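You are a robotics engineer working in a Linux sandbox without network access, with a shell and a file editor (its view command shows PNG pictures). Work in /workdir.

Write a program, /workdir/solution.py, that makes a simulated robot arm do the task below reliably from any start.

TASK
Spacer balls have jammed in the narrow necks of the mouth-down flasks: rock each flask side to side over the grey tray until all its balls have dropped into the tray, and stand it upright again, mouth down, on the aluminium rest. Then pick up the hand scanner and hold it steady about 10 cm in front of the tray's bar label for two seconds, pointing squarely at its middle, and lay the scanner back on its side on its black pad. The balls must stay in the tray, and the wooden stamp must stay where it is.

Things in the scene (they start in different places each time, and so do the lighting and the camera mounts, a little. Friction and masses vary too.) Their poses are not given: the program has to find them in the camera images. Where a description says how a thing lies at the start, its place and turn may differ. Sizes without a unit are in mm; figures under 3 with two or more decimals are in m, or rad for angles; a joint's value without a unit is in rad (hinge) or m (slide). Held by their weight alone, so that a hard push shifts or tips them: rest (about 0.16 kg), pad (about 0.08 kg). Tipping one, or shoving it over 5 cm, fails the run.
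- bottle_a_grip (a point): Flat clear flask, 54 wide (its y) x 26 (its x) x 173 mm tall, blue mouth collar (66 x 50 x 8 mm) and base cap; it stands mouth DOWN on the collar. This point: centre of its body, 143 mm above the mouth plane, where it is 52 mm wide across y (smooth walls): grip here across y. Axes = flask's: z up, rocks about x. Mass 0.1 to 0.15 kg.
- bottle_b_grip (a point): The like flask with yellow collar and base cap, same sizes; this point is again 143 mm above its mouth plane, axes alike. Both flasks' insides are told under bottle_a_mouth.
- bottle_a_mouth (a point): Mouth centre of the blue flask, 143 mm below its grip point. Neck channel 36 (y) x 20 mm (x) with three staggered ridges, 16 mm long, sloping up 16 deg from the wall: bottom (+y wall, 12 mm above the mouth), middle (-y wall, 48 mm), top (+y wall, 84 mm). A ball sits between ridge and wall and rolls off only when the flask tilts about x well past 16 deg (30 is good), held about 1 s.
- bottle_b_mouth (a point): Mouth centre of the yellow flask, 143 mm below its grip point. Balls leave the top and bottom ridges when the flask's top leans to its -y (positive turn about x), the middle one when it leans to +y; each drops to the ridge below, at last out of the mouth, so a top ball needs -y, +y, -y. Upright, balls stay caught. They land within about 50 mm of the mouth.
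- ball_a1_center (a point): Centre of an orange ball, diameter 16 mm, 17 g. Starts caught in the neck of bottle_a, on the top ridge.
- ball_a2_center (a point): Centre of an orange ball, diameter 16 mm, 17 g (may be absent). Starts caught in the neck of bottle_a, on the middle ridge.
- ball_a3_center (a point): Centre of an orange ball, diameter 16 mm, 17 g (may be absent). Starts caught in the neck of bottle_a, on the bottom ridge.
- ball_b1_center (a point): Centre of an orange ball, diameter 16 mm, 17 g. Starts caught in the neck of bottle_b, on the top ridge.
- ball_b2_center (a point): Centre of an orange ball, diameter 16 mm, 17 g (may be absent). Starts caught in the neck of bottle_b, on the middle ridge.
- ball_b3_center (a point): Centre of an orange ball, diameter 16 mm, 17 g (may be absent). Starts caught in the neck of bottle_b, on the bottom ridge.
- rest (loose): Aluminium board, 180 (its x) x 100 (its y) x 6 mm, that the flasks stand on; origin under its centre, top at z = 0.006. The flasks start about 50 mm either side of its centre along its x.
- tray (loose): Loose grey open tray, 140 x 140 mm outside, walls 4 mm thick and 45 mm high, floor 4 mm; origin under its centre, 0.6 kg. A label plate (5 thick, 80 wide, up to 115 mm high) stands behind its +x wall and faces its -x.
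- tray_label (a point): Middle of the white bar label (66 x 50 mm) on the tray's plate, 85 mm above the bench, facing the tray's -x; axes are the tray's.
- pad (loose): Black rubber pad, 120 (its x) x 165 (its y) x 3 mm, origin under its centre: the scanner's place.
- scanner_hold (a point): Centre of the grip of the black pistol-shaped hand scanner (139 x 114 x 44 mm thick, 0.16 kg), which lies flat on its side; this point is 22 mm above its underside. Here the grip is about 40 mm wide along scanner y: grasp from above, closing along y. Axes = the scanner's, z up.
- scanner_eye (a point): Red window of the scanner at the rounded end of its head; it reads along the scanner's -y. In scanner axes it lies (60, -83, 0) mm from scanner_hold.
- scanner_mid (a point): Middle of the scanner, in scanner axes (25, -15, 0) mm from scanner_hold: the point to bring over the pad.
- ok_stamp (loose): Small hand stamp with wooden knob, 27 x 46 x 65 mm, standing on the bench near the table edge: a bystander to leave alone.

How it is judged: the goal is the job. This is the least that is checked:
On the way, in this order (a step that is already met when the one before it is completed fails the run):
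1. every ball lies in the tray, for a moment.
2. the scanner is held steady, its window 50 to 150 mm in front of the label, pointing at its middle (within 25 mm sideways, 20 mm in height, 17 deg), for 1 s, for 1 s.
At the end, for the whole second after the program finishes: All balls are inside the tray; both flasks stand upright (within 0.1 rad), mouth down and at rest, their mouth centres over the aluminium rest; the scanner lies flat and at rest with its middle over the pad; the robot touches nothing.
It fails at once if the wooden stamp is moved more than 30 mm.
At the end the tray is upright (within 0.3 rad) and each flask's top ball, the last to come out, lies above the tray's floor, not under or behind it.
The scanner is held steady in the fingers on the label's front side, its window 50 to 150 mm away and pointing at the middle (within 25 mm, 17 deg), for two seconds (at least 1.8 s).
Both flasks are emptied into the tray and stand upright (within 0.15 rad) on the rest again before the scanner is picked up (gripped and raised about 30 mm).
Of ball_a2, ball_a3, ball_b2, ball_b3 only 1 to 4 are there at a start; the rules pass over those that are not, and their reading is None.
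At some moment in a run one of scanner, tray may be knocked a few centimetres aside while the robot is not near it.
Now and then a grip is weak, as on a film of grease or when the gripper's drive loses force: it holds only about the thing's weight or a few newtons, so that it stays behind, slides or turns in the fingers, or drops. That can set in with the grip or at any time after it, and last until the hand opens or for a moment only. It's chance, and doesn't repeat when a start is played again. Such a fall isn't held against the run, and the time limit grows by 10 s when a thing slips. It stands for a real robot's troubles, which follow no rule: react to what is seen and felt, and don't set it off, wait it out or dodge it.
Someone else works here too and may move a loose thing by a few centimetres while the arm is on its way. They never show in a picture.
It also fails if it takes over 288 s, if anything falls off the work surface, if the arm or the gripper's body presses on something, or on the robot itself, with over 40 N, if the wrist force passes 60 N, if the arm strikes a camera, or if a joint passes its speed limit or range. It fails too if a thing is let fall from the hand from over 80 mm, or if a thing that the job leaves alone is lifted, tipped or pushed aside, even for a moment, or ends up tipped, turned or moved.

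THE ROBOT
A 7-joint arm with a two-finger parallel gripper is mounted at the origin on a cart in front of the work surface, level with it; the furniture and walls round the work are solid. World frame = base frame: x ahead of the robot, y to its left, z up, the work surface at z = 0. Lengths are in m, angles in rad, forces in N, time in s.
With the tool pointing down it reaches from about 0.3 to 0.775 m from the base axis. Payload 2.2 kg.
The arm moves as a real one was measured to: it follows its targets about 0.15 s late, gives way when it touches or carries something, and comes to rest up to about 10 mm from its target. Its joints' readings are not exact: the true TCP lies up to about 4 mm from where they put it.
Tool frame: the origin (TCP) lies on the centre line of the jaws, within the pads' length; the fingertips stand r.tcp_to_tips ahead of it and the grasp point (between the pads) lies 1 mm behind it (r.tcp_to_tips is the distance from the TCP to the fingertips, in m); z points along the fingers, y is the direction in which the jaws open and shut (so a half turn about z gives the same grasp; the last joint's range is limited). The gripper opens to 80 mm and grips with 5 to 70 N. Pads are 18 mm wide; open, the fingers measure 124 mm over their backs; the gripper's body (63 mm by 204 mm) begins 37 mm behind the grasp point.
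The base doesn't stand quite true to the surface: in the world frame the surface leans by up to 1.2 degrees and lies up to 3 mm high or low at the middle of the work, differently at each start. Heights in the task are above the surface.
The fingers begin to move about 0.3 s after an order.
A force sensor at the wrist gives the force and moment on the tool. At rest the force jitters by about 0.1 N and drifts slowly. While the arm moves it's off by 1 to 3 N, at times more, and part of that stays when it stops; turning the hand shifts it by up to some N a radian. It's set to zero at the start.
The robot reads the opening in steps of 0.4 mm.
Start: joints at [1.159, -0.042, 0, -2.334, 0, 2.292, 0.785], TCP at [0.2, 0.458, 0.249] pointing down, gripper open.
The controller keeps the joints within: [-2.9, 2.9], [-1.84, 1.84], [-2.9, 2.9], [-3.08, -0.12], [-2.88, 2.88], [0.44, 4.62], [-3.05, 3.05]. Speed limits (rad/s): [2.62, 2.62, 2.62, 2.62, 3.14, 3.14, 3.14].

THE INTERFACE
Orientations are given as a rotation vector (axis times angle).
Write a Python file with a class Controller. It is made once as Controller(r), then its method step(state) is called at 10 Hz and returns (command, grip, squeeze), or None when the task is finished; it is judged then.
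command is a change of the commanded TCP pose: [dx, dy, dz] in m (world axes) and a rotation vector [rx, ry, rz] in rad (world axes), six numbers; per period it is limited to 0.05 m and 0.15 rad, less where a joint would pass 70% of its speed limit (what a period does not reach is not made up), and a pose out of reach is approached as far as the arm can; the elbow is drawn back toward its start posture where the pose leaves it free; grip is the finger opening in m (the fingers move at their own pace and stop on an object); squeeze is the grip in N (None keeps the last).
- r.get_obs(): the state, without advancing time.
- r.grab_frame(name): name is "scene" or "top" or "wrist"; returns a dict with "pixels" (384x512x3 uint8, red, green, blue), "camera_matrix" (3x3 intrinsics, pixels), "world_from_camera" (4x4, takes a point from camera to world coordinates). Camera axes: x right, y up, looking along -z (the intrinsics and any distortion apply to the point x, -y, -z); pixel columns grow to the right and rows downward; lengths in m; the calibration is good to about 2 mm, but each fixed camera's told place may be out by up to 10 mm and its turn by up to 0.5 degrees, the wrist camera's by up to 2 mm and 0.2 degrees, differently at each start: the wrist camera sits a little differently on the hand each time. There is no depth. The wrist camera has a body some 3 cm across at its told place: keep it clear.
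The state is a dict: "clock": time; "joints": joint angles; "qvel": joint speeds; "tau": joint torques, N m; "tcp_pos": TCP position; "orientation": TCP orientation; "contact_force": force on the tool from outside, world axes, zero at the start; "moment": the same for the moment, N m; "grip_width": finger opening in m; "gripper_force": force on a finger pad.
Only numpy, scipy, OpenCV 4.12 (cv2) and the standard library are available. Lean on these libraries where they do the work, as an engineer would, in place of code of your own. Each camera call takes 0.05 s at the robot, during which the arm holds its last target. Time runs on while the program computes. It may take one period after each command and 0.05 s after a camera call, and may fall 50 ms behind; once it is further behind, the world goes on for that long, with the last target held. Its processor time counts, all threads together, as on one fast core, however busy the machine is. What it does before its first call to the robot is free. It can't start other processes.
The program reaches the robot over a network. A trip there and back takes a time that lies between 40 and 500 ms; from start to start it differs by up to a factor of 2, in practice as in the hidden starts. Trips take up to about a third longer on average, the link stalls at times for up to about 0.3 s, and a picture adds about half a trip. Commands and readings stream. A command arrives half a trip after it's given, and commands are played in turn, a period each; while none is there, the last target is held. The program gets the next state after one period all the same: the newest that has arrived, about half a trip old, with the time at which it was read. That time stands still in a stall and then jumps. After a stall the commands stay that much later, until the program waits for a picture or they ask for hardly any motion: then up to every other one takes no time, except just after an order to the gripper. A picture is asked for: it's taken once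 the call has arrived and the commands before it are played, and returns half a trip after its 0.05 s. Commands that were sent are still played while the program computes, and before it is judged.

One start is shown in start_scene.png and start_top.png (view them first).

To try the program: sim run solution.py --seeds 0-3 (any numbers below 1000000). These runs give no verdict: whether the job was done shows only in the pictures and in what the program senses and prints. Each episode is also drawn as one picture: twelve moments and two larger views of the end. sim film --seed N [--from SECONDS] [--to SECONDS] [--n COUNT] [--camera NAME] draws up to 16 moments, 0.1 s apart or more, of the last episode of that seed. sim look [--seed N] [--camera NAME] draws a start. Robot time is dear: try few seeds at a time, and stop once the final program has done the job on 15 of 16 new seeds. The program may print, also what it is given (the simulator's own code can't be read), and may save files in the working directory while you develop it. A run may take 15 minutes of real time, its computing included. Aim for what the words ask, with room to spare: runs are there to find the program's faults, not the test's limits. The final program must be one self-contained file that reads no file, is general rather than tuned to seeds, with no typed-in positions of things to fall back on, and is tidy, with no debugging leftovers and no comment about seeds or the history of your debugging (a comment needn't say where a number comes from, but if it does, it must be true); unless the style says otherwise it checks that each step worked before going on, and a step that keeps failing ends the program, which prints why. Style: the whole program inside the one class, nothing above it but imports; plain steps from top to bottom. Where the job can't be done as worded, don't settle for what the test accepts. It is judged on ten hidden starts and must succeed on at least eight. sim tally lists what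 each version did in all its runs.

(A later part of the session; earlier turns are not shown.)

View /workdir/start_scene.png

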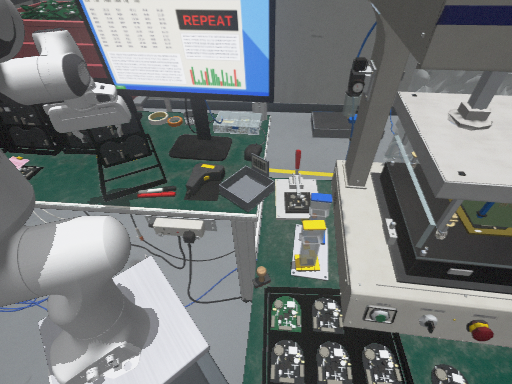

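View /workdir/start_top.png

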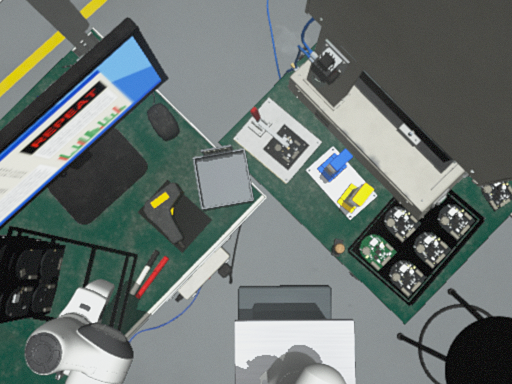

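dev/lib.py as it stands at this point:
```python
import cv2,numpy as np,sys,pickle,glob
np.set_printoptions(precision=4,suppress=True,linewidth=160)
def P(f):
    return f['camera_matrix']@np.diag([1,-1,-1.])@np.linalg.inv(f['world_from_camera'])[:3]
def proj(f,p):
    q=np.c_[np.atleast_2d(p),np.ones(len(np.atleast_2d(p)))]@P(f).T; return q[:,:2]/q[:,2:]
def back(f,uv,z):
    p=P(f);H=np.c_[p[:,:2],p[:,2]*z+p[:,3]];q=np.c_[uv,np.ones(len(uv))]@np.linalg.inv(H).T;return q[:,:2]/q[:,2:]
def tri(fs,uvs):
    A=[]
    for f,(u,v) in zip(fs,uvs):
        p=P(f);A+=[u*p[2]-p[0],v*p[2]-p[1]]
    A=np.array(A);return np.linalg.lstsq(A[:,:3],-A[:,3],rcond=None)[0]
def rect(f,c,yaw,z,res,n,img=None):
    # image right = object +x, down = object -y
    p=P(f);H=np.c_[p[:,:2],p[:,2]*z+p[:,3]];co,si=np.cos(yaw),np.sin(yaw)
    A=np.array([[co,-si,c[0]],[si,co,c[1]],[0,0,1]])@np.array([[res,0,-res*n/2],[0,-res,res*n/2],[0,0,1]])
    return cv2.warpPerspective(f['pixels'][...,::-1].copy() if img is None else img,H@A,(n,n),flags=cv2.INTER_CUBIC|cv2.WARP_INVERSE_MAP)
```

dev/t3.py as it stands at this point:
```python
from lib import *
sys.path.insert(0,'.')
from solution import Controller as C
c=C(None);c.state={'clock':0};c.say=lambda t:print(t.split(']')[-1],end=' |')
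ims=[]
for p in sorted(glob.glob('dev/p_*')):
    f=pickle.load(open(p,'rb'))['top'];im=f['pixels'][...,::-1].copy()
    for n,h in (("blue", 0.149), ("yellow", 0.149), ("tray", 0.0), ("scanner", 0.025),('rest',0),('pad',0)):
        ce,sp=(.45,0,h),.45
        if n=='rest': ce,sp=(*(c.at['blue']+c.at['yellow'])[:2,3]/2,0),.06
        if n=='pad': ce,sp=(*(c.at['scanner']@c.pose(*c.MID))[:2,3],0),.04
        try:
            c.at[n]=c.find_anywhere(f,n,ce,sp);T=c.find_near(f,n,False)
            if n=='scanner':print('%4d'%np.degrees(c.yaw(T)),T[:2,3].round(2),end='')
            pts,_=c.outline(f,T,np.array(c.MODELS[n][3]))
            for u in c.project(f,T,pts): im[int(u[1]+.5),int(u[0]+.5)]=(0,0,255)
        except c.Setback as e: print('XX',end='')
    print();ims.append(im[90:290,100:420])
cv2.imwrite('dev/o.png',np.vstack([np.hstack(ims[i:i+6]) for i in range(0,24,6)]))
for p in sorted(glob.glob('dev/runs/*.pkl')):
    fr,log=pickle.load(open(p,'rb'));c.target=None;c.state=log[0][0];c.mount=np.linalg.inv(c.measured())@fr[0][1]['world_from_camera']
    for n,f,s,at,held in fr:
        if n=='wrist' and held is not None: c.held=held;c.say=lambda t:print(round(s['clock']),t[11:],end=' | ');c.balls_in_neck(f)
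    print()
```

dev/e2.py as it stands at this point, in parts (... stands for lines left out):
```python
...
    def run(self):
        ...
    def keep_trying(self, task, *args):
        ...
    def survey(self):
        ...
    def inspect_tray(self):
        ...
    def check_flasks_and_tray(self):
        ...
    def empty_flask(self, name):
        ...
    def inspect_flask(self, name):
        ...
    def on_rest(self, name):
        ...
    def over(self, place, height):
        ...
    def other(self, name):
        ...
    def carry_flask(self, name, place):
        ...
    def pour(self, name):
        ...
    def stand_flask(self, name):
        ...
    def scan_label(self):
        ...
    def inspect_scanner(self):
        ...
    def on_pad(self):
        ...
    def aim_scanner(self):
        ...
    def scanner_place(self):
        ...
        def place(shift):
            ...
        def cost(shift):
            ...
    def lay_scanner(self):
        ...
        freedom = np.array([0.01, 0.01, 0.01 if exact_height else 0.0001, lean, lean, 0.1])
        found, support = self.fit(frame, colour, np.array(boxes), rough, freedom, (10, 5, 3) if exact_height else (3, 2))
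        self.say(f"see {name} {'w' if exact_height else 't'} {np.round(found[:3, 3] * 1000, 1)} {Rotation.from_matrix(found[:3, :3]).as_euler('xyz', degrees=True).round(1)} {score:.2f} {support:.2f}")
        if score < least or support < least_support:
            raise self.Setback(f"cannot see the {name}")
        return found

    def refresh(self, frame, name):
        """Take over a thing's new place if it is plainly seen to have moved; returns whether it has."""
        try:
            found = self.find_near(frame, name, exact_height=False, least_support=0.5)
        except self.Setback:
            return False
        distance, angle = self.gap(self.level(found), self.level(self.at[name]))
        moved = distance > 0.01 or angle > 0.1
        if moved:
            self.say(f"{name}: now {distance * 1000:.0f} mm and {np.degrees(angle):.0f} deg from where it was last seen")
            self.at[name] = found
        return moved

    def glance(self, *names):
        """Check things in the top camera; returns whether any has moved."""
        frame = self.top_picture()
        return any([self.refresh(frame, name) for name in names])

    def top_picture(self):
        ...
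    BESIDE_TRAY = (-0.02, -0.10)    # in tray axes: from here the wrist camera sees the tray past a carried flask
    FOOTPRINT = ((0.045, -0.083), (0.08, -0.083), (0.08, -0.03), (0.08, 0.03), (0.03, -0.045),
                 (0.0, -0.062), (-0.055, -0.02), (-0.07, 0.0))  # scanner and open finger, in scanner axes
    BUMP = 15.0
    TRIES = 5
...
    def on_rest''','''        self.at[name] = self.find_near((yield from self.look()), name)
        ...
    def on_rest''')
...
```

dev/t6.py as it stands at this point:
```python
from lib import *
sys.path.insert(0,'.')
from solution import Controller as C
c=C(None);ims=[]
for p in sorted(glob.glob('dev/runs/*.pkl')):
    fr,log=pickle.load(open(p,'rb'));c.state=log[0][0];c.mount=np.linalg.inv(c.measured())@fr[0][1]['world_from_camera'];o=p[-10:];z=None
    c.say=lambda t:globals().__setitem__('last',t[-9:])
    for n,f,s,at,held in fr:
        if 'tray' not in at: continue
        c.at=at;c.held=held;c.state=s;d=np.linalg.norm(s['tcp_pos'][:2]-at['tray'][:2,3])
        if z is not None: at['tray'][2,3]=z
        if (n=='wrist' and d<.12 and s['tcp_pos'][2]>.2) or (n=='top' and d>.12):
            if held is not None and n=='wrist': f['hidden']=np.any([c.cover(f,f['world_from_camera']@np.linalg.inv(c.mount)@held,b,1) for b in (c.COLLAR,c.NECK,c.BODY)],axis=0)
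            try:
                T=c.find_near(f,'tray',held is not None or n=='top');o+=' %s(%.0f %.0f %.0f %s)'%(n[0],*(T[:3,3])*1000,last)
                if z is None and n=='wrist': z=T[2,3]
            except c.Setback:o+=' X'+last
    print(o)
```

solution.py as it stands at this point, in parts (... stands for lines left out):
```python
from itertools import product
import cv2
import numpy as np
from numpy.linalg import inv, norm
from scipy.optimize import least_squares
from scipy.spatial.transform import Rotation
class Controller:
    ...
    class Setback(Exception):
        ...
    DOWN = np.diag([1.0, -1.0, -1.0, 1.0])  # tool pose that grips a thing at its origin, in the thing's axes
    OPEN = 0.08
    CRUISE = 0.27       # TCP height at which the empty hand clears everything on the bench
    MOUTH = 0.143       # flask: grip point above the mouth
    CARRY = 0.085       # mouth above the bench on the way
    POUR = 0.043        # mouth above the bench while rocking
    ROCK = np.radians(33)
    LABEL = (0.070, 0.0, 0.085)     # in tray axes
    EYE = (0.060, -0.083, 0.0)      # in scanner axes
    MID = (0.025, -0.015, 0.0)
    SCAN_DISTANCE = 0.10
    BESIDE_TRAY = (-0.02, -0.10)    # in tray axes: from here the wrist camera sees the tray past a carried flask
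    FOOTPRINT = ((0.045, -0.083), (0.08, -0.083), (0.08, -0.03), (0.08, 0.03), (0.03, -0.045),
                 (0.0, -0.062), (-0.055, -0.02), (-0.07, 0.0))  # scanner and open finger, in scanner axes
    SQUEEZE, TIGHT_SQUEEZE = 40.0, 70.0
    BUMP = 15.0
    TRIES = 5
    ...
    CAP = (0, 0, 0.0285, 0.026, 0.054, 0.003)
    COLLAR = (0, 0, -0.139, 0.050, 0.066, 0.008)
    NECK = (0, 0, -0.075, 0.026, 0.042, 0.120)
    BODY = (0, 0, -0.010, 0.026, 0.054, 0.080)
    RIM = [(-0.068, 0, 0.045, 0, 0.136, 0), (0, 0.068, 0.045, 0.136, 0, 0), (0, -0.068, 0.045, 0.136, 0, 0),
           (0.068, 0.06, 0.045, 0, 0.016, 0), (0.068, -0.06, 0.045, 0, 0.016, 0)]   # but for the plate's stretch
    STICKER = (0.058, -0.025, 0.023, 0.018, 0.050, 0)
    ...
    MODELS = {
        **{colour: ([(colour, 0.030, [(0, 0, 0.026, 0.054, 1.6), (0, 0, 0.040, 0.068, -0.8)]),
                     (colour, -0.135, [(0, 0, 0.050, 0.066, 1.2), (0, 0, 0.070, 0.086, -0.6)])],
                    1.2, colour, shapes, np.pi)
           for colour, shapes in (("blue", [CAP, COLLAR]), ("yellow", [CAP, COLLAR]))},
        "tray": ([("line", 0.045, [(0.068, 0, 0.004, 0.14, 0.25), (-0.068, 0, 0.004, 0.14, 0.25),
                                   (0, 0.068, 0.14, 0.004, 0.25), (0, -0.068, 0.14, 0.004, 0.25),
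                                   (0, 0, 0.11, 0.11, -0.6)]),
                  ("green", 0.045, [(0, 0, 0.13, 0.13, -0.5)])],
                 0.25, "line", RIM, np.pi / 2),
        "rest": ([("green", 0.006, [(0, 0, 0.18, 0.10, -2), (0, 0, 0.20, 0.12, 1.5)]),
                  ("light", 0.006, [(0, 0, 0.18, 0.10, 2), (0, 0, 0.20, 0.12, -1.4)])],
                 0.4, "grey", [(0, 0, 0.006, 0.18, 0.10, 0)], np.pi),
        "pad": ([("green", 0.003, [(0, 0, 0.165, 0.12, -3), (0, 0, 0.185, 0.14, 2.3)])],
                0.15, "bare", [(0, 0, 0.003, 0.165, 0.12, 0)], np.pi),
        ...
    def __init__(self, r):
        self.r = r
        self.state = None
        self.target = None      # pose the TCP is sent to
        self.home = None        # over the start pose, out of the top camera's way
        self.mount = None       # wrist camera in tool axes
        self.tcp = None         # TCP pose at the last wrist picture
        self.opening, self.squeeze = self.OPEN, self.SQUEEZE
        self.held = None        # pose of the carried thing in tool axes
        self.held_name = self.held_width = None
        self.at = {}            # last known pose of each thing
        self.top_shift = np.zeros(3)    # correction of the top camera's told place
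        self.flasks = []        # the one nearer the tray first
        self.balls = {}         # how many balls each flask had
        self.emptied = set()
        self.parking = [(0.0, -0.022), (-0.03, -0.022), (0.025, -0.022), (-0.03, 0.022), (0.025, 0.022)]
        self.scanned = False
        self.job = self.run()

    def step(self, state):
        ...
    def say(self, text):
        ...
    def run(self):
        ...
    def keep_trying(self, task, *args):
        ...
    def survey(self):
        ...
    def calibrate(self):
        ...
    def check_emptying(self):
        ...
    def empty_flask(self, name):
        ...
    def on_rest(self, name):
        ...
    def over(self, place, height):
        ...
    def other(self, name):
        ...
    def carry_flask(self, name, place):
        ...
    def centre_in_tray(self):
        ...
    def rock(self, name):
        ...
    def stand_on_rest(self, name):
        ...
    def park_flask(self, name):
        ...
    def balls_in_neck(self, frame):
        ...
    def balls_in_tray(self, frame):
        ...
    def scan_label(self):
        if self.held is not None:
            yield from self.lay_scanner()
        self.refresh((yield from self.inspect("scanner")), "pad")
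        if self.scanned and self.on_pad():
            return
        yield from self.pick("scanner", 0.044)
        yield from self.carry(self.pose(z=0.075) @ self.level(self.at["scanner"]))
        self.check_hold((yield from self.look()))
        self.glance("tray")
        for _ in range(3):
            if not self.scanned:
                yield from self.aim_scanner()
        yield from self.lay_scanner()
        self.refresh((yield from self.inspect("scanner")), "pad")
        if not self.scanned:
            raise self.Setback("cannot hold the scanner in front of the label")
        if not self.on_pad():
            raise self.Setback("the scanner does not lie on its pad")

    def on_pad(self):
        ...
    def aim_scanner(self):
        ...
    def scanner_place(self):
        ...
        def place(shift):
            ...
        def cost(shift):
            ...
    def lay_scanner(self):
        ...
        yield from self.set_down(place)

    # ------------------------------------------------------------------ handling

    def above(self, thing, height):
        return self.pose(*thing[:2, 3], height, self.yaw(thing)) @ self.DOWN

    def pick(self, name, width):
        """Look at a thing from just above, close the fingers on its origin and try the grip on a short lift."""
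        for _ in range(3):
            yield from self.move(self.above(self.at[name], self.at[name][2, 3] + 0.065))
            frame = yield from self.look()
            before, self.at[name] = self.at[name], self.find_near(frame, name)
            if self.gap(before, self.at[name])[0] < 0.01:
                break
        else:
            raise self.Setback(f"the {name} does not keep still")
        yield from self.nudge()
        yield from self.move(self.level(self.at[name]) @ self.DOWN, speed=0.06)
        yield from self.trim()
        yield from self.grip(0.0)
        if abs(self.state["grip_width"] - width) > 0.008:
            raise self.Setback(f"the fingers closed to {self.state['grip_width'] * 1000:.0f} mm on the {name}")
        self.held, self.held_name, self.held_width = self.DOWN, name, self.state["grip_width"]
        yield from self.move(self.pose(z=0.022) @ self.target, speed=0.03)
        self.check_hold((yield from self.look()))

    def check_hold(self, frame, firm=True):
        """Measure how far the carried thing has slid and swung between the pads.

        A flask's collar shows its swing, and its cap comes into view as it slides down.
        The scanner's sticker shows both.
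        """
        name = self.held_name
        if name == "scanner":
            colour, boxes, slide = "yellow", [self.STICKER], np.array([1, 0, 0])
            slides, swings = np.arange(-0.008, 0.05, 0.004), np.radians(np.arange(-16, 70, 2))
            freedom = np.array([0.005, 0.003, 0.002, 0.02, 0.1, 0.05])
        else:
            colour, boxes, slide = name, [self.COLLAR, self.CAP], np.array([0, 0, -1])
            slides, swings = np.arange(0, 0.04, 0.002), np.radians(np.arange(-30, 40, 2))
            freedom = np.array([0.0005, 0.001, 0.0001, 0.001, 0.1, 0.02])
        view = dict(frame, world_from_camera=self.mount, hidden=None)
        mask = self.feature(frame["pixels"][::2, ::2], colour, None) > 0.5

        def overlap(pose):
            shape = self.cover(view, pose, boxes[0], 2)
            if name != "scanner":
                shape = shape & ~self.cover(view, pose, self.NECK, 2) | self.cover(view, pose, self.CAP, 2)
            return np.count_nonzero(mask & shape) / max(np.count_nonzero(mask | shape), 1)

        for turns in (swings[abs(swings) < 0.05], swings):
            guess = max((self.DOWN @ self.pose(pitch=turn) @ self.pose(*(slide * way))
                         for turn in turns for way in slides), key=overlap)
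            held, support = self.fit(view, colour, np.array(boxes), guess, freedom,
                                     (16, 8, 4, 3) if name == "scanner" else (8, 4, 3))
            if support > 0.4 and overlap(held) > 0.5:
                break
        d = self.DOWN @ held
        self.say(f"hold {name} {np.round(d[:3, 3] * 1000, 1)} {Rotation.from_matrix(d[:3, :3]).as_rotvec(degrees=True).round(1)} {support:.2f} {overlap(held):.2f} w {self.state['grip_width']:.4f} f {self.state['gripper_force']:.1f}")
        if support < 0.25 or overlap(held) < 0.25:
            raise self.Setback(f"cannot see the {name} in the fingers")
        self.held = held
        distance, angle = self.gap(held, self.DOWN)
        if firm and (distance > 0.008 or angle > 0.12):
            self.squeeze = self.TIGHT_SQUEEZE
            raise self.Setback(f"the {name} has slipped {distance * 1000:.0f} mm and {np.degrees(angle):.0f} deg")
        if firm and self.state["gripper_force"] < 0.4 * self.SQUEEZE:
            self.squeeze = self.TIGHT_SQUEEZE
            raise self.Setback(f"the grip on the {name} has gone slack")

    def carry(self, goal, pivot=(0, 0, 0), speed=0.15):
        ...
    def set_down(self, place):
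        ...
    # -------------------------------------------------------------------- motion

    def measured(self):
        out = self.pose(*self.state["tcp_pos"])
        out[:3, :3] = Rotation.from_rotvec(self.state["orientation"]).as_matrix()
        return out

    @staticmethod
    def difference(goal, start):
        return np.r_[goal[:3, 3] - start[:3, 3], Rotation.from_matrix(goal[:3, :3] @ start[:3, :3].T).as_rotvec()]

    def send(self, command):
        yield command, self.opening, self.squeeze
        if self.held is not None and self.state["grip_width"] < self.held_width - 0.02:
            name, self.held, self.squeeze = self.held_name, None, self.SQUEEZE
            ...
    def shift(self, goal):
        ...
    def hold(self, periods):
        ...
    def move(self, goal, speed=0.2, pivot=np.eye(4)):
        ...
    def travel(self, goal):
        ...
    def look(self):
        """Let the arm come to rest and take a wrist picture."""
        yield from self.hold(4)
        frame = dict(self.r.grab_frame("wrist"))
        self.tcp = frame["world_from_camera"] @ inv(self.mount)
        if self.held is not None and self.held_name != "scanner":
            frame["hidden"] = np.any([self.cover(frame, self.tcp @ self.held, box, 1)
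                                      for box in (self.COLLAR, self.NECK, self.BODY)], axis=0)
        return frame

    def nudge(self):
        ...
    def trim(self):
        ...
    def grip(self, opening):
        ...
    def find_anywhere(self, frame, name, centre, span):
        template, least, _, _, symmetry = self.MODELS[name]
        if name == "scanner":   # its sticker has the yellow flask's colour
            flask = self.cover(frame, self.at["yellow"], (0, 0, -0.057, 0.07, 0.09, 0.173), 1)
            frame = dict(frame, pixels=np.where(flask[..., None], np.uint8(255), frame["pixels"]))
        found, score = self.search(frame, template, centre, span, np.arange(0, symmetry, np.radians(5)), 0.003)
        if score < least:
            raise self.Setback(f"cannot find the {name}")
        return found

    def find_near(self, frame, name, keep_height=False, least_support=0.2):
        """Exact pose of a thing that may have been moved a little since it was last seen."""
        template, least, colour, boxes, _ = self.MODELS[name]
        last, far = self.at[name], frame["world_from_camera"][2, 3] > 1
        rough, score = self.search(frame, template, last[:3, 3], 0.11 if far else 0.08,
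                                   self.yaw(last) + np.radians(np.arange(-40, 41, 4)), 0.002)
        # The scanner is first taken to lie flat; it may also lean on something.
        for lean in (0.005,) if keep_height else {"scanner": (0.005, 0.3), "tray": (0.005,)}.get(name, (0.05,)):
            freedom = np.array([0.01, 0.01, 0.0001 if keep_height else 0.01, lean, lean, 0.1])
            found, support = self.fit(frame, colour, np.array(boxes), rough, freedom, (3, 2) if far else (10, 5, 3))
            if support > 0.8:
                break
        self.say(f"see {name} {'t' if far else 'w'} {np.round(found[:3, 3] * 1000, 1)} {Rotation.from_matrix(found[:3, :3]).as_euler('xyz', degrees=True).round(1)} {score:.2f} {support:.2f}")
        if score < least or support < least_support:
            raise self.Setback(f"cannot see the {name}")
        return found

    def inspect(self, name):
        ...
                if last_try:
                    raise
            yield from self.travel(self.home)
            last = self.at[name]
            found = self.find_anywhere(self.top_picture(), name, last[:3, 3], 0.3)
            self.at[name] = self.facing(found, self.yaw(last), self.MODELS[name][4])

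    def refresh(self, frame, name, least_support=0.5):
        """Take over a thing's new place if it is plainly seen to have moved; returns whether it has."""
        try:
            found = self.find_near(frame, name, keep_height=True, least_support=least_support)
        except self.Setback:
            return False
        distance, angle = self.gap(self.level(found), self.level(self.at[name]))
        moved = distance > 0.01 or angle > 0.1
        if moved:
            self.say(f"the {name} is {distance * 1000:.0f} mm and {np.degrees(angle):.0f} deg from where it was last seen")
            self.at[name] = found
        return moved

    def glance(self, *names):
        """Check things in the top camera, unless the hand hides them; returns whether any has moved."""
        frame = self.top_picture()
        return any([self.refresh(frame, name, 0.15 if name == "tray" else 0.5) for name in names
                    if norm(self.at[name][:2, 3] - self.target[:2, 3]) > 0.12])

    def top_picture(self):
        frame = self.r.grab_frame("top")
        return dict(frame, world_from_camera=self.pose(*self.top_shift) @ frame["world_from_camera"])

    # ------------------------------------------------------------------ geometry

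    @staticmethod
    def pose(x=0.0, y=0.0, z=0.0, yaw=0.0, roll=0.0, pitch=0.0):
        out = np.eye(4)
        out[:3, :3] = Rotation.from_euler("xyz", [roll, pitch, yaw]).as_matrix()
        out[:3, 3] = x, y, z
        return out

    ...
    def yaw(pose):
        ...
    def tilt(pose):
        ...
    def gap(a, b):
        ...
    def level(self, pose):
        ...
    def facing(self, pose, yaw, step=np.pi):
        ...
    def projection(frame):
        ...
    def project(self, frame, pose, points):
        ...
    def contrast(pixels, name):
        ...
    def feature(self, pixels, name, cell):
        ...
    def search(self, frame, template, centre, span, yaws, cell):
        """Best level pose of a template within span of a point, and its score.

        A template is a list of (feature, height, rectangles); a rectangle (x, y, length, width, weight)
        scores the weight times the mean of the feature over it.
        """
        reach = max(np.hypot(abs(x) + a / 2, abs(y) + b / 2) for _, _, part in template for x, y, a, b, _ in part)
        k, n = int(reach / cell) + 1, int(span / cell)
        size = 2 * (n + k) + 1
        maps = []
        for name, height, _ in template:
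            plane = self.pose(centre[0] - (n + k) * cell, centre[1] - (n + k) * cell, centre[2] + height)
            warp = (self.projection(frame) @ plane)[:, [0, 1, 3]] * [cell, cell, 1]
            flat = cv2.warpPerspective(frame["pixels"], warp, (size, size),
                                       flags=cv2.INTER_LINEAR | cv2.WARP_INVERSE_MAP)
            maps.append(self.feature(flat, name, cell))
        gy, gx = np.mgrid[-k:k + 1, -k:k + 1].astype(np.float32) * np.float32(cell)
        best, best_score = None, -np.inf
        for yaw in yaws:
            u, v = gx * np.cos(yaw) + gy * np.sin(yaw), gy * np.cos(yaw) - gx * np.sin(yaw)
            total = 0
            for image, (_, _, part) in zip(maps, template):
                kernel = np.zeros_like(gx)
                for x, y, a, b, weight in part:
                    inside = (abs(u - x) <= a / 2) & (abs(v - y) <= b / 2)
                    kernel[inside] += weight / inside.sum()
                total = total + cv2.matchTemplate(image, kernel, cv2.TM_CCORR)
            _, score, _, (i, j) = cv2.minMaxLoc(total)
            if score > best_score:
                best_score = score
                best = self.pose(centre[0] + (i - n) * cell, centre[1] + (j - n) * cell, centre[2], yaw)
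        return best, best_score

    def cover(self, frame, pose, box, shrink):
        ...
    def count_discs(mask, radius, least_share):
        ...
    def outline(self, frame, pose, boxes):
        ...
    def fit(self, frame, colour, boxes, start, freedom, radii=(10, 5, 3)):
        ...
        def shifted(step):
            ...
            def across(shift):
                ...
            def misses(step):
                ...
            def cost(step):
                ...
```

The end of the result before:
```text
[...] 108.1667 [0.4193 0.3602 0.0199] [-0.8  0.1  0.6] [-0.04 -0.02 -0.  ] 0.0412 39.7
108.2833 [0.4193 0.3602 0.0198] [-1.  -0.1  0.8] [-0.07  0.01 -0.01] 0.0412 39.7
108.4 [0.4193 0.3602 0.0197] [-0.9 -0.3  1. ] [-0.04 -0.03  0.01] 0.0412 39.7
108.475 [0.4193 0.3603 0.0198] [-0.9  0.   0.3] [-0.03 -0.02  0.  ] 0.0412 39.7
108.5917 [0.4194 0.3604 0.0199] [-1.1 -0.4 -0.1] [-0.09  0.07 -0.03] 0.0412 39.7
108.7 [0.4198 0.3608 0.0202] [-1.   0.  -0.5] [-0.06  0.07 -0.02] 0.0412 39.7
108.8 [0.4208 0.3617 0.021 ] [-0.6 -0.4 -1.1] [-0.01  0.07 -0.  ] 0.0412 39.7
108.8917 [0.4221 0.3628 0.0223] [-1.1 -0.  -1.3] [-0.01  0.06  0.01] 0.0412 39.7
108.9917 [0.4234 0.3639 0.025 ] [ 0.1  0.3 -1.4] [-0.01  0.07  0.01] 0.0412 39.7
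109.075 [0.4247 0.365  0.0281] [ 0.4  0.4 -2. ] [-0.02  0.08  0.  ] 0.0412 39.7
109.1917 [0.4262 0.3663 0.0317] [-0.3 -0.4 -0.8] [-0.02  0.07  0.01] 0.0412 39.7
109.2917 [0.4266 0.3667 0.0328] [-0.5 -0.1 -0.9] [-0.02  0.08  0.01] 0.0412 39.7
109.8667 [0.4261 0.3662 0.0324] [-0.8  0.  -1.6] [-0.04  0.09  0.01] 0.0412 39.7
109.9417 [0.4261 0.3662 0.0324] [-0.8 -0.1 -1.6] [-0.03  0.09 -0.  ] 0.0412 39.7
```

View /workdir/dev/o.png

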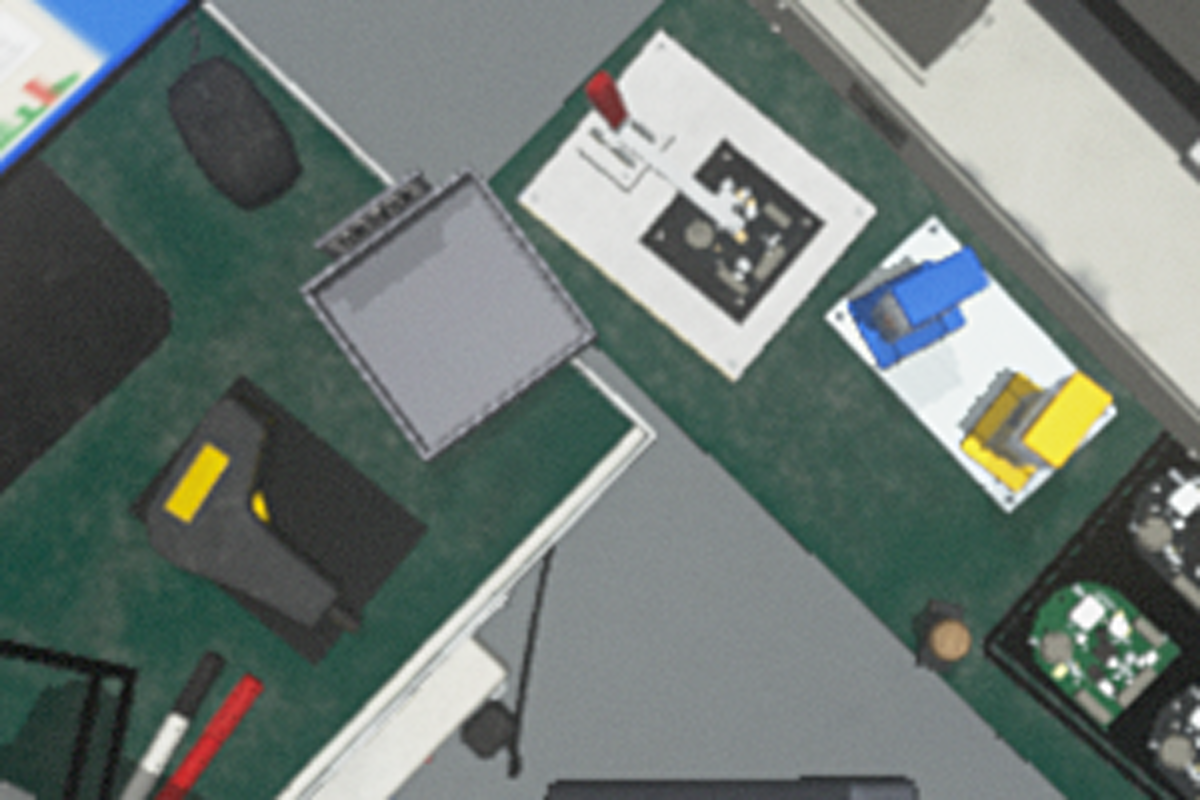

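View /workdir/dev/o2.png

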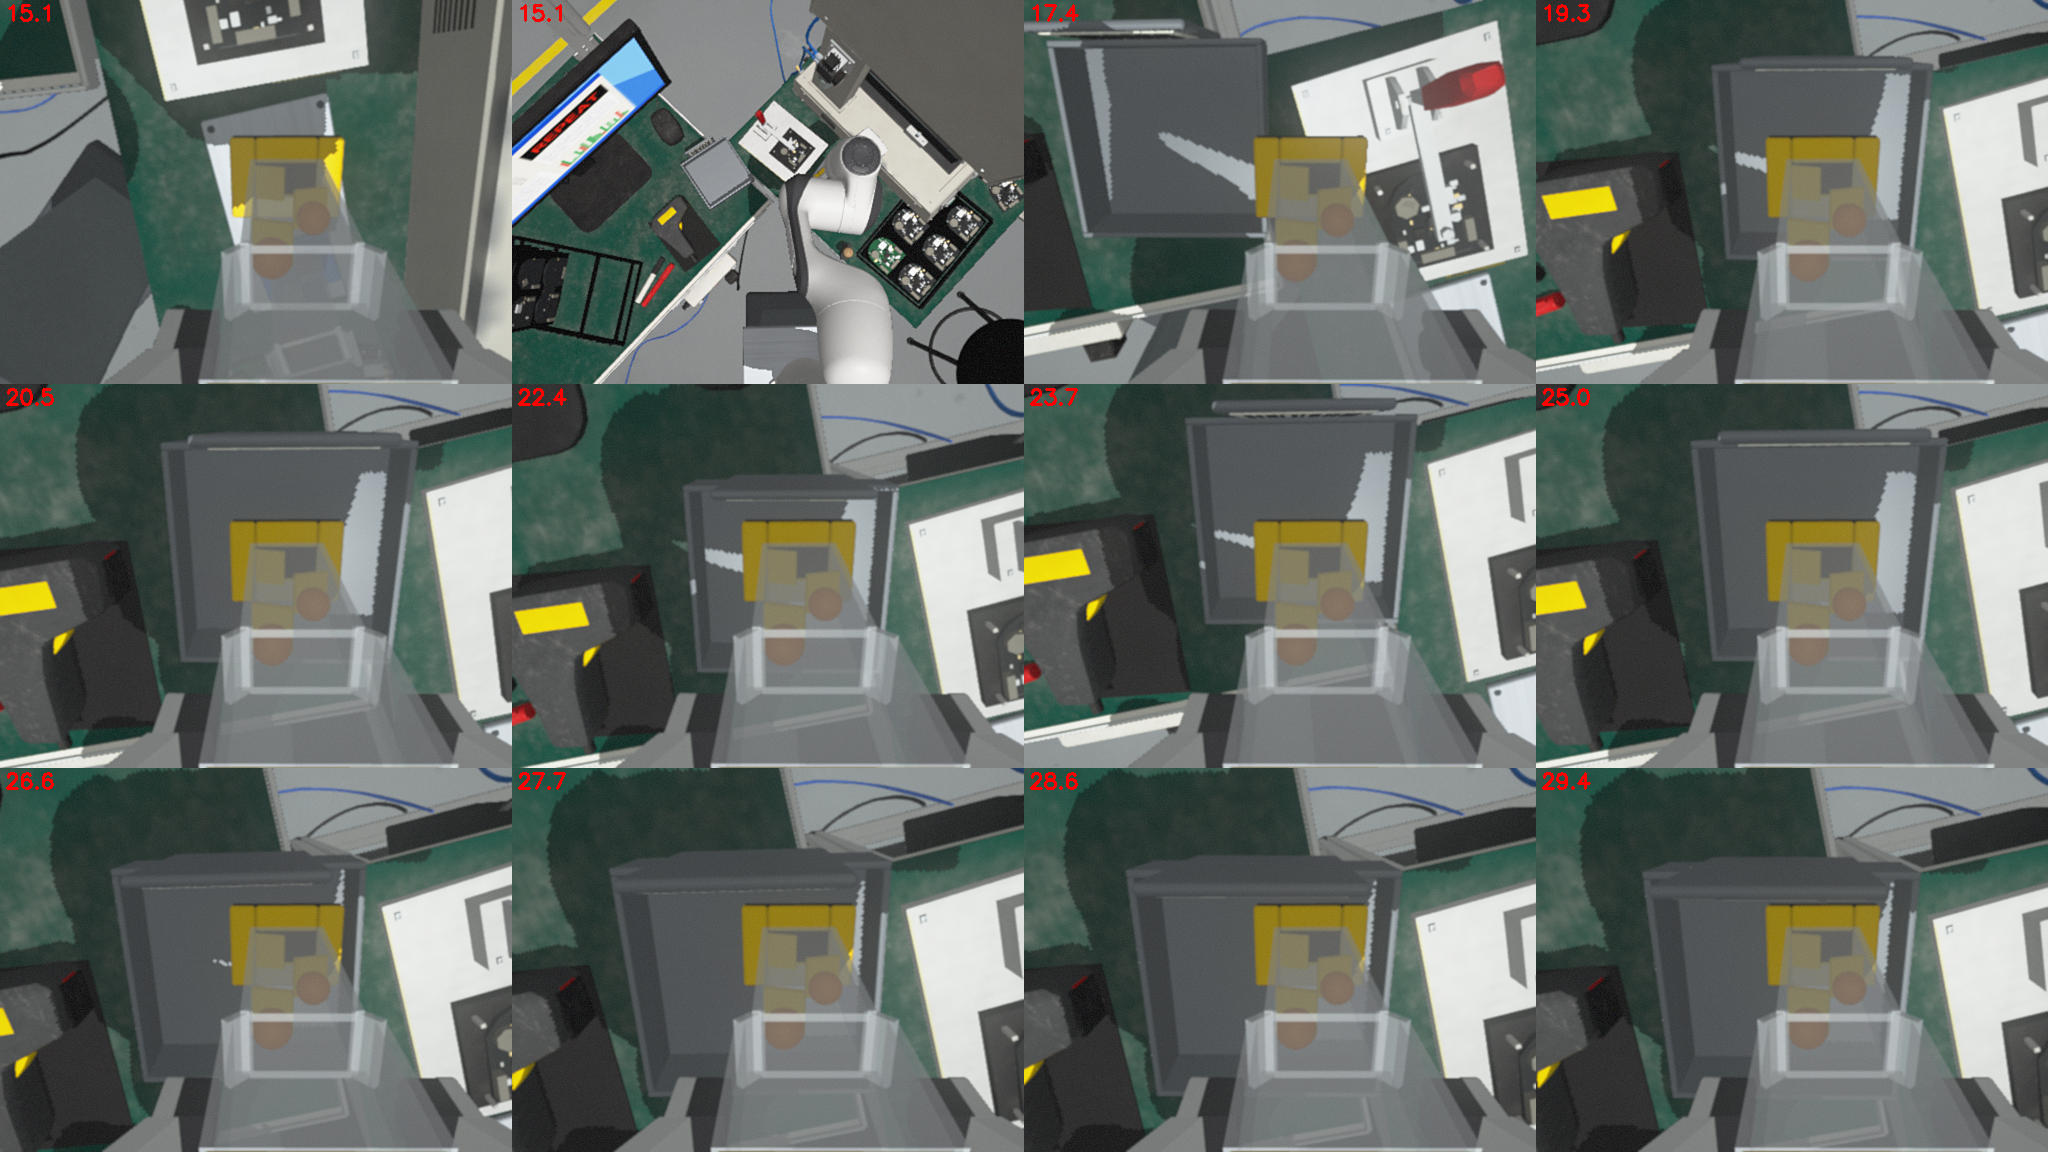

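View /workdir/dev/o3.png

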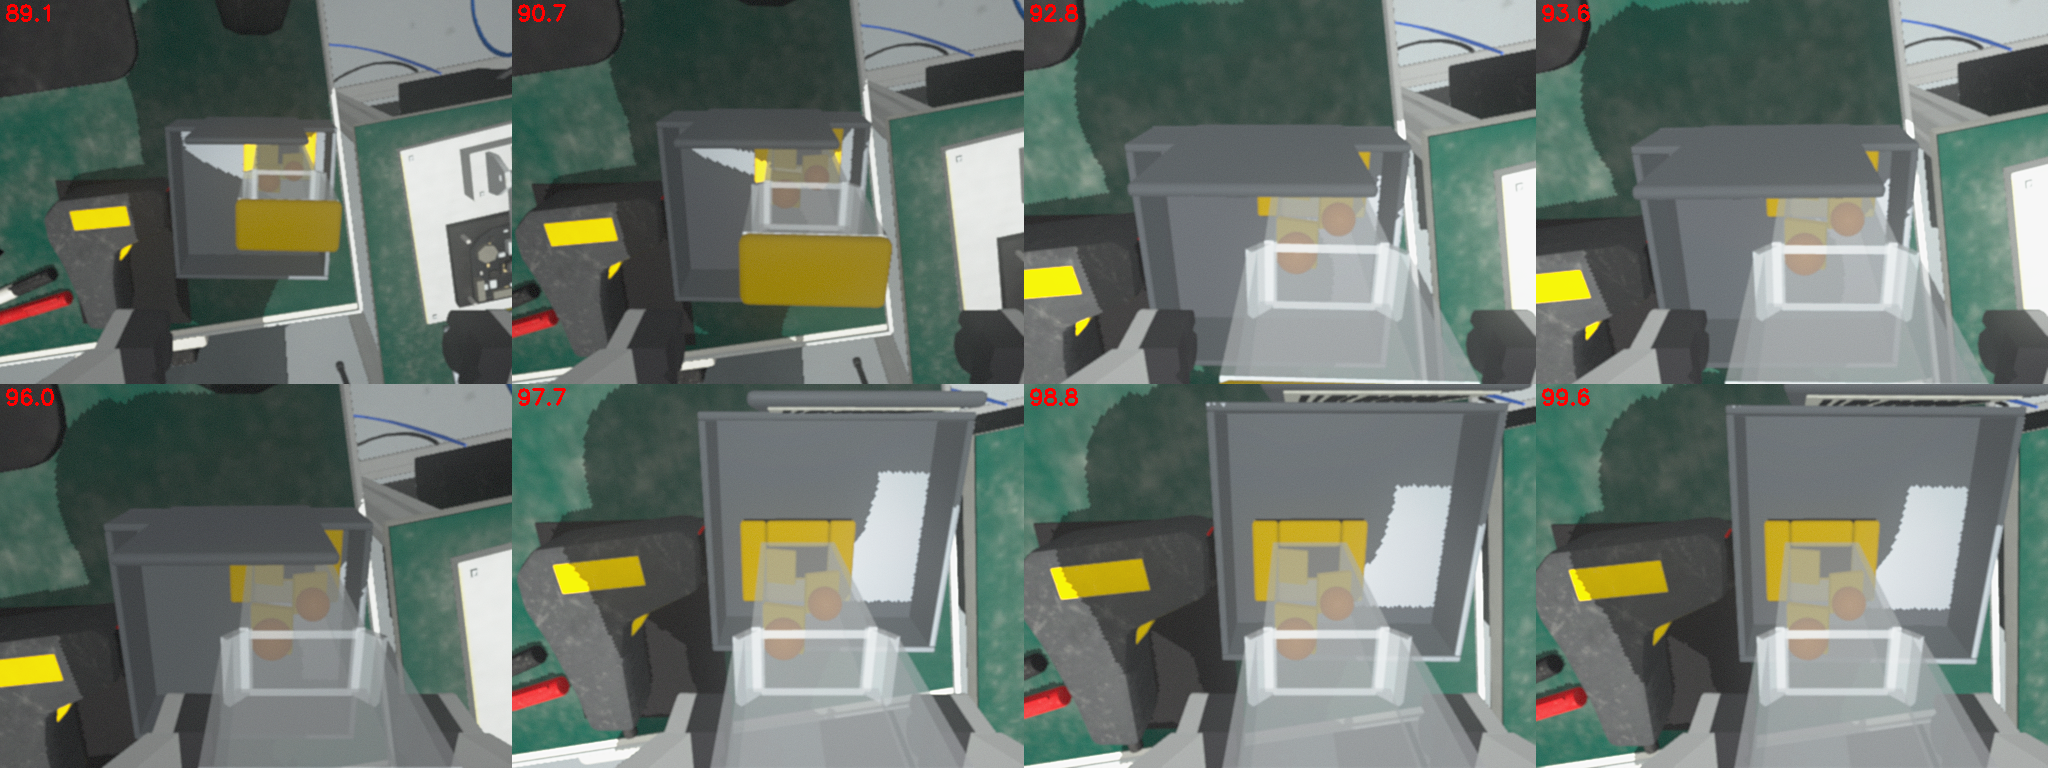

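```bash
cd /workdir; cat > dev/e8.py <<'E'
exec(open('dev/ed.py').read())
rep('''("green", 0.045, [(0, 0, 0.13, 0.13, -0.5)])],''','''("green", 0.045, [(0, 0, 0.14, 0.14, -2.5), (0, 0, 0.156, 0.156, 2)])],''')
rep('''            flat = cv2.warpPerspective(frame["pixels"], warp, (size, size),
                                       flags=cv2.INTER_LINEAR | cv2.WARP_INVERSE_MAP)
            maps.append(self.feature(flat, name, cell))
''','''            flags = cv2.INTER_LINEAR | cv2.WARP_INVERSE_MAP
            maps.append(self.feature(cv2.warpPerspective(frame["pixels"], warp, (size, size), flags=flags), name, cell))
            if frame.get("hidden") is not None:
                maps[-1] *= 1 - cv2.warpPerspective(frame["hidden"].astype(np.float32), warp, (size, size), flags=flags)
''')
rep('''            frame["hidden"] = np.any([self.cover(frame, self.tcp @ self.held, box, 1)
                                      for box in (self.COLLAR, self.NECK, self.BODY)], axis=0)
''','''            frame["hidden"] = self.flask_mask(frame, self.tcp @ self.held)
''')
between('''            flask = self.cover(frame, self.at["yellow"]''','''        found, score''','''            frame = dict(frame, hidden=self.flask_mask(frame, self.at["yellow"]))
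''')
between("    @staticmethod\n    def count_discs","    @staticmethod\n    def count_discs",'''    def flask_mask(self, frame, pose):
        """The pixels that a flask covers, with a margin."""
        mask = np.any([self.cover(frame, pose, box, 1) for box in (self.COLLAR, self.NECK, self.BODY)], axis=0)
        return cv2.dilate(mask.astype(np.uint8), np.ones((13, 13), np.uint8)) > 0

''')
rep('''np.arange(-40, 41, 4)), 0.002)
''','''np.arange(-40, 41, 2 if name == "tray" else 4)), 0.002)
        if far and name == "tray":      # its rim is too thin in the top camera for an edge fit
            self.say(f"see {name} t {np.round(rough[:3, 3] * 1000, 1)} {score:.2f} 1.00")
            if score < least:
                raise self.Setback("cannot see the tray")
            return rough
''')
rep("self.refresh(frame, name, 0.15 if name == \"tray\" else 0.5)","self.refresh(frame, name)")
rep("def refresh(self, frame, name, least_support=0.5)","def refresh(self, frame, name)")
rep("least_support=least_support)","least_support=0.5)")
rep("[(0.0, -0.022), (-0.03, -0.022), (0.025, -0.022), (-0.03, 0.022), (0.025, 0.022)]","[(-0.005, -0.022), (-0.032, -0.022), (-0.02, 0.022), (0.0, 0.0)]")
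# scanner grasp point
rep('''        for _ in range(3):
            yield from self.move(self.above(self.at[name], self''','''        for _ in range(3):
            yield from self.move(self.above(self.at[name], self''')
rep("self.move(self.level(self.at[name]) @ self.DOWN, speed=0.06)","self.move(self.level(self.at[name]) @ self.grasp(name), speed=0.06)")
rep("= self.DOWN, name, self.state","= inv(self.grasp(name)), name, self.state")
rep("self.gap(held, self.DOWN)","self.gap(held, inv(self.grasp(name)))")
rep("np.arange(-0.008, 0.05, 0.004)","np.arange(0, 0.04, 0.003)")
rep('"scanner", 0.044','"scanner", 0.042')
rep('''    def pick(self''','''    def grasp(self, name):
        """Tool pose in a thing's axes. The scanner is taken a little tailward, clear of its handle's flare."""
        return self.pose(-0.009 if name == "scanner" else 0.0) @ self.DOWN

    def pick(self''')
save()
E
python3 dev/e8.py; cat > dev/t6.py <<'E'
from lib import *
sys.path.insert(0,'.')
from solution import Controller as C
from multiprocessing import Pool
def go(p):
    cv2.setNumThreads(1);c=C(None)
    fr,log=pickle.load(open(p,'rb'));c.state=log[0][0];c.mount=np.linalg.inv(c.measured())@fr[0][1]['world_from_camera'];o=p[-10:-4];z=None;L=[''];prev={};sc={'w':[],'t':[]};sp=[]
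    c.say=lambda t:L.__setitem__(0,t[-9:])
    for n,f,s,at,held in fr:
        if 'tray' not in at or n=='scene': continue
        c.at=at;c.held=held;c.state=s;d=np.linalg.norm(s['tcp_pos'][:2]-at['tray'][:2,3]);tcp=f['world_from_camera']@np.linalg.inv(c.mount)
        if z is not None: at['tray'][2,3]=z
        if (n=='wrist' and d<.12 and s['tcp_pos'][2]>.178 and tcp[2,2]<-.99 and (held is not None or s['tcp_pos'][2]>.26)) or (n=='top' and d>.12):
            if held is not None and n=='wrist': f['hidden']=c.flask_mask(f,tcp@held)
            try:
                T=c.find_near(f,'tray',held is not None or n=='top');sc[n[0]].append(float(L[0][:4]));sp.append(float(L[0][5:]))
                if n not in prev or c.gap(prev[n],T)[0]>.0035: o+=' %.0f%s(%.0f %.0f %.0f)'%(s['clock'],n[0],*(T[:3,3])*1000)
                prev[n]=T
                if z is None and n=='wrist': z=T[2,3]
            except c.Setback:o+=' X%.0f '%s['clock']+L[0]
    return o+'  min w %.2f t %.2f sup %.2f'%(min(sc['w']+[9]),min(sc['t']+[9]),min(sp+[9]))
for o in Pool(4).map(go,sorted(glob.glob('dev/runs/*.pkl')+glob.glob('dev/old/*.pkl'))): print(o)
E
python3 dev/t6.py;python3 dev/t3.py | head -24
```

```text
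447210 4w(541 214 4)  min w 0.68 t 9.00 sup 0.77
454188 3w(529 176 -0) 16w(536 179 -0) 29w(529 176 -0) 52w(510 215 -0) 54w(503 224 -0) 86t(495 237 -0)  min w 0.53 t 1.00 sup 0.65
544424 4w(546 206 1)  min w 1.15 t 9.00 sup 0.91
573405 3w(529 176 -0) 14t(521 188 -0) 50t(496 237 -0) 54w(503 224 -0)  min w 0.68 t 0.84 sup 0.81
821221 4w(541 190 -1)  min w 0.63 t 9.00 sup 0.75
845880 4w(541 214 4) 14t(546 216 4)  min w 0.66 t 0.66 sup 0.77
812667 0t(553 211 0) 4w(546 205 1) 33w(562 197 1) 53t(544 236 1) 57w(537 231 1)  min w 0.72 t 0.69 sup 0.84
921167 0t(546 207 0) 4w(540 190 -2) 7t(537 184 -2) 39w(537 240 -2) 59t(521 249 -2) 63w(524 257 -2)  min w 0.43 t 0.64 sup 0.46
939746 0t(567 222 0) 4w(571 221 2) 53t(569 207 2) 58w(575 205 2)  min w 0.67 t 0.78 sup 0.70
997175 0t(556 221 0) 4w(565 217 2)  min w 0.75 t 0.73 sup 0.85
683926 0t(552 210 0) 4w(555 212 4) 6t(553 210 4)  min w 0.77 t 0.73 sup 0.86
114964 0t(519 180 0) 4w(518 180 4) 6t(520 181 4)  min w 0.70 t 0.85 sup 0.71
957485 0t(544 184 0) 4w(547 187 0) 16t(551 266 0) 19w(553 268 0) 35w(562 282 -0) 57t(560 278 0)  min w 0.76 t 0.76 sup 0.80
333994 0t(546 212 0) 4w(537 205 -1) 32w(493 216 -1) 52t(503 222 -1)  min w 0.65 t 0.73 sup 0.59
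168076 0t(546 212 0) 4w(537 205 -1) 20w(518 194 -1) 39w(490 218 -1) 58t(500 224 -1) 66w(499 220 -1) 70w(491 217 -1) 75w(496 219 -1) 81w(490 217 -1)  min w 0.55 t 0.78 sup 0.62
339464 0t(546 207 0) 4w(540 190 -2) 6t(536 184 -2) 43w(539 225 -2) 63t(527 235 -2) 67w(529 243 -2)  min w 0.45 t 0.68 sup 0.41
645708 0t(513 177 0) 4w(527 174 -3) 18w(543 193 -3) 59t(529 196 -3)  min w 0.78 t 0.81 sup 0.79
248381 0t(554 228 0) 4w(553 224 0)  min w 0.61 t 0.75 sup 0.81
968918 0t(553 222 0) 4w(555 214 3)  min w 0.68 t 0.82 sup 0.67
020180 0t(571 210 0)  min w 9.00 t 0.79 sup 1.00
542542 0t(555 223 0) 4w(560 212 0) 22w(551 205 0) 24w(571 218 0) 25w(561 211 0) 42w(531 241 0) 106w(535 245 -1) 122w(539 247 0) 123w(536 244 0)  min w 0.38 t 0.88 sup 0.53
608834 0t(550 229 0) 4w(552 225 2) 33w(583 215 2) 60t(580 219 2)  min w 0.73 t 0.70 sup 0.84
 1.67 0.88 | 1.61 0.83 | 0.73 1.00 | 1.19 1.00 |  60 [0.39 0.33] 0.93 0.88 | 0.47 0.99 |
 1.65 0.88 | 1.57 0.79 | 0.78 1.00 | 1.21 1.00 |  60 [0.4  0.33] 0.76 0.66 | 0.40 0.79 |
 1.60 0.87 | 1.66 0.90 | 0.81 1.00 | 1.13 1.00 |  59 [0.42 0.35] 0.84 0.71 | 0.36 0.78 |
 1.73 0.90 | 1.70 0.92 | 0.93 1.00 | 1.19 1.00 |  60 [0.38 0.36] 0.93 0.96 | 0.40 0.84 |
 1.66 0.83 | 1.79 0.92 | 0.81 1.00 | 1.13 1.00 |  46 [0.39 0.39] 0.91 0.94 | 0.44 0.86 |
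 1.68 0.83 | 1.73 0.92 | 0.83 1.00 | 1.14 1.00 |  48 [0.41 0.36] 0.81 0.85 | 0.35 0.76 |
 1.70 0.81 | 1.74 0.85 | 1.01 1.00 | 1.12 1.00 |  25 [0.42 0.35] 0.90 0.99 | 0.44 0.93 |
 1.71 0.92 | 1.62 0.85 | 0.97 1.00 | 1.16 1.00 |  37 [0.39 0.33] 0.90 0.90 | 0.47 0.94 |
 1.74 0.94 | 1.71 0.83 | 0.96 1.00 | 1.10 1.00 |  55 [0.38 0.35] 0.89 0.94 | 0.38 0.75 |
 1.61 0.81 | 1.70 0.79 | 0.87 1.00 | 1.19 1.00 |  47 [0.39 0.37] 0.89 0.96 | 0.37 0.78 |
 1.72 0.92 | 1.71 0.79 | 0.89 1.00 | 1.20 1.00 |  37 [0.41 0.36] 0.94 0.93 | 0.41 0.91 |
 1.63 0.81 | 1.72 0.85 | 1.02 1.00 | 1.20 1.00 |  43 [0.41 0.38] 0.89 0.90 | 0.43 0.94 |
 1.71 0.92 | 1.63 0.85 | 0.79 1.00 | 1.20 1.00 |  55 [0.41 0.34] 0.88 1.00 | 0.45 0.90 |
 1.70 0.77 | 1.73 0.90 | 0.97 1.00 | 1.15 1.00 |  52 [0.41 0.36] 0.87 0.90 | 0.41 0.88 |
 1.66 0.81 | 1.71 0.83 | 0.98 1.00 | 1.20 1.00 |  40 [0.38 0.34] 0.90 0.88 | 0.43 0.86 |
 1.72 0.79 | 1.70 0.81 | 0.91 1.00 | 1.11 1.00 |  55 [0.39 0.37] 0.84 0.91 | 0.45 1.00 |
 1.66 0.83 | 1.73 0.92 | 0.84 1.00 | 1.15 1.00 |  47 [0.36 0.34] 0.89 0.94 | 0.41 0.91 |
 1.70 0.83 | 1.74 0.79 | 0.92 1.00 | 1.13 1.00 |  53 [0.37 0.32] 0.87 0.96 | 0.43 0.82 |
 1.62 0.81 | 1.70 0.83 | 0.78 1.00 | 1.20 1.00 |  35 [0.41 0.34] 0.96 0.90 | 0.44 0.91 |
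 1.61 0.83 | 1.67 0.92 | 0.94 1.00 | 1.15 1.00 |  47 [0.42 0.35] 0.88 0.88 | 0.40 0.93 |
 1.65 0.81 | 1.54 0.83 | 0.98 1.00 | 1.15 1.00 |  59 [0.4  0.37] 0.76 0.88 | 0.39 0.82 |
 1.74 0.91 | 1.74 0.83 | 0.93 1.00 | 1.12 1.00 |  61 [0.39 0.34] 0.85 0.94 | 0.42 0.81 |
 1.58 0.81 | 1.74 0.91 | 0.93 1.00 | 1.20 1.00 |  60 [0.4  0.34] 0.96 0.96 | 0.36 0.78 |
 1.76 0.92 | 1.65 0.85 | 0.82 1.00 | 1.10 1.00 |  56 [0.38 0.36] 0.88 0.96 | 0.45 0.91 |
```

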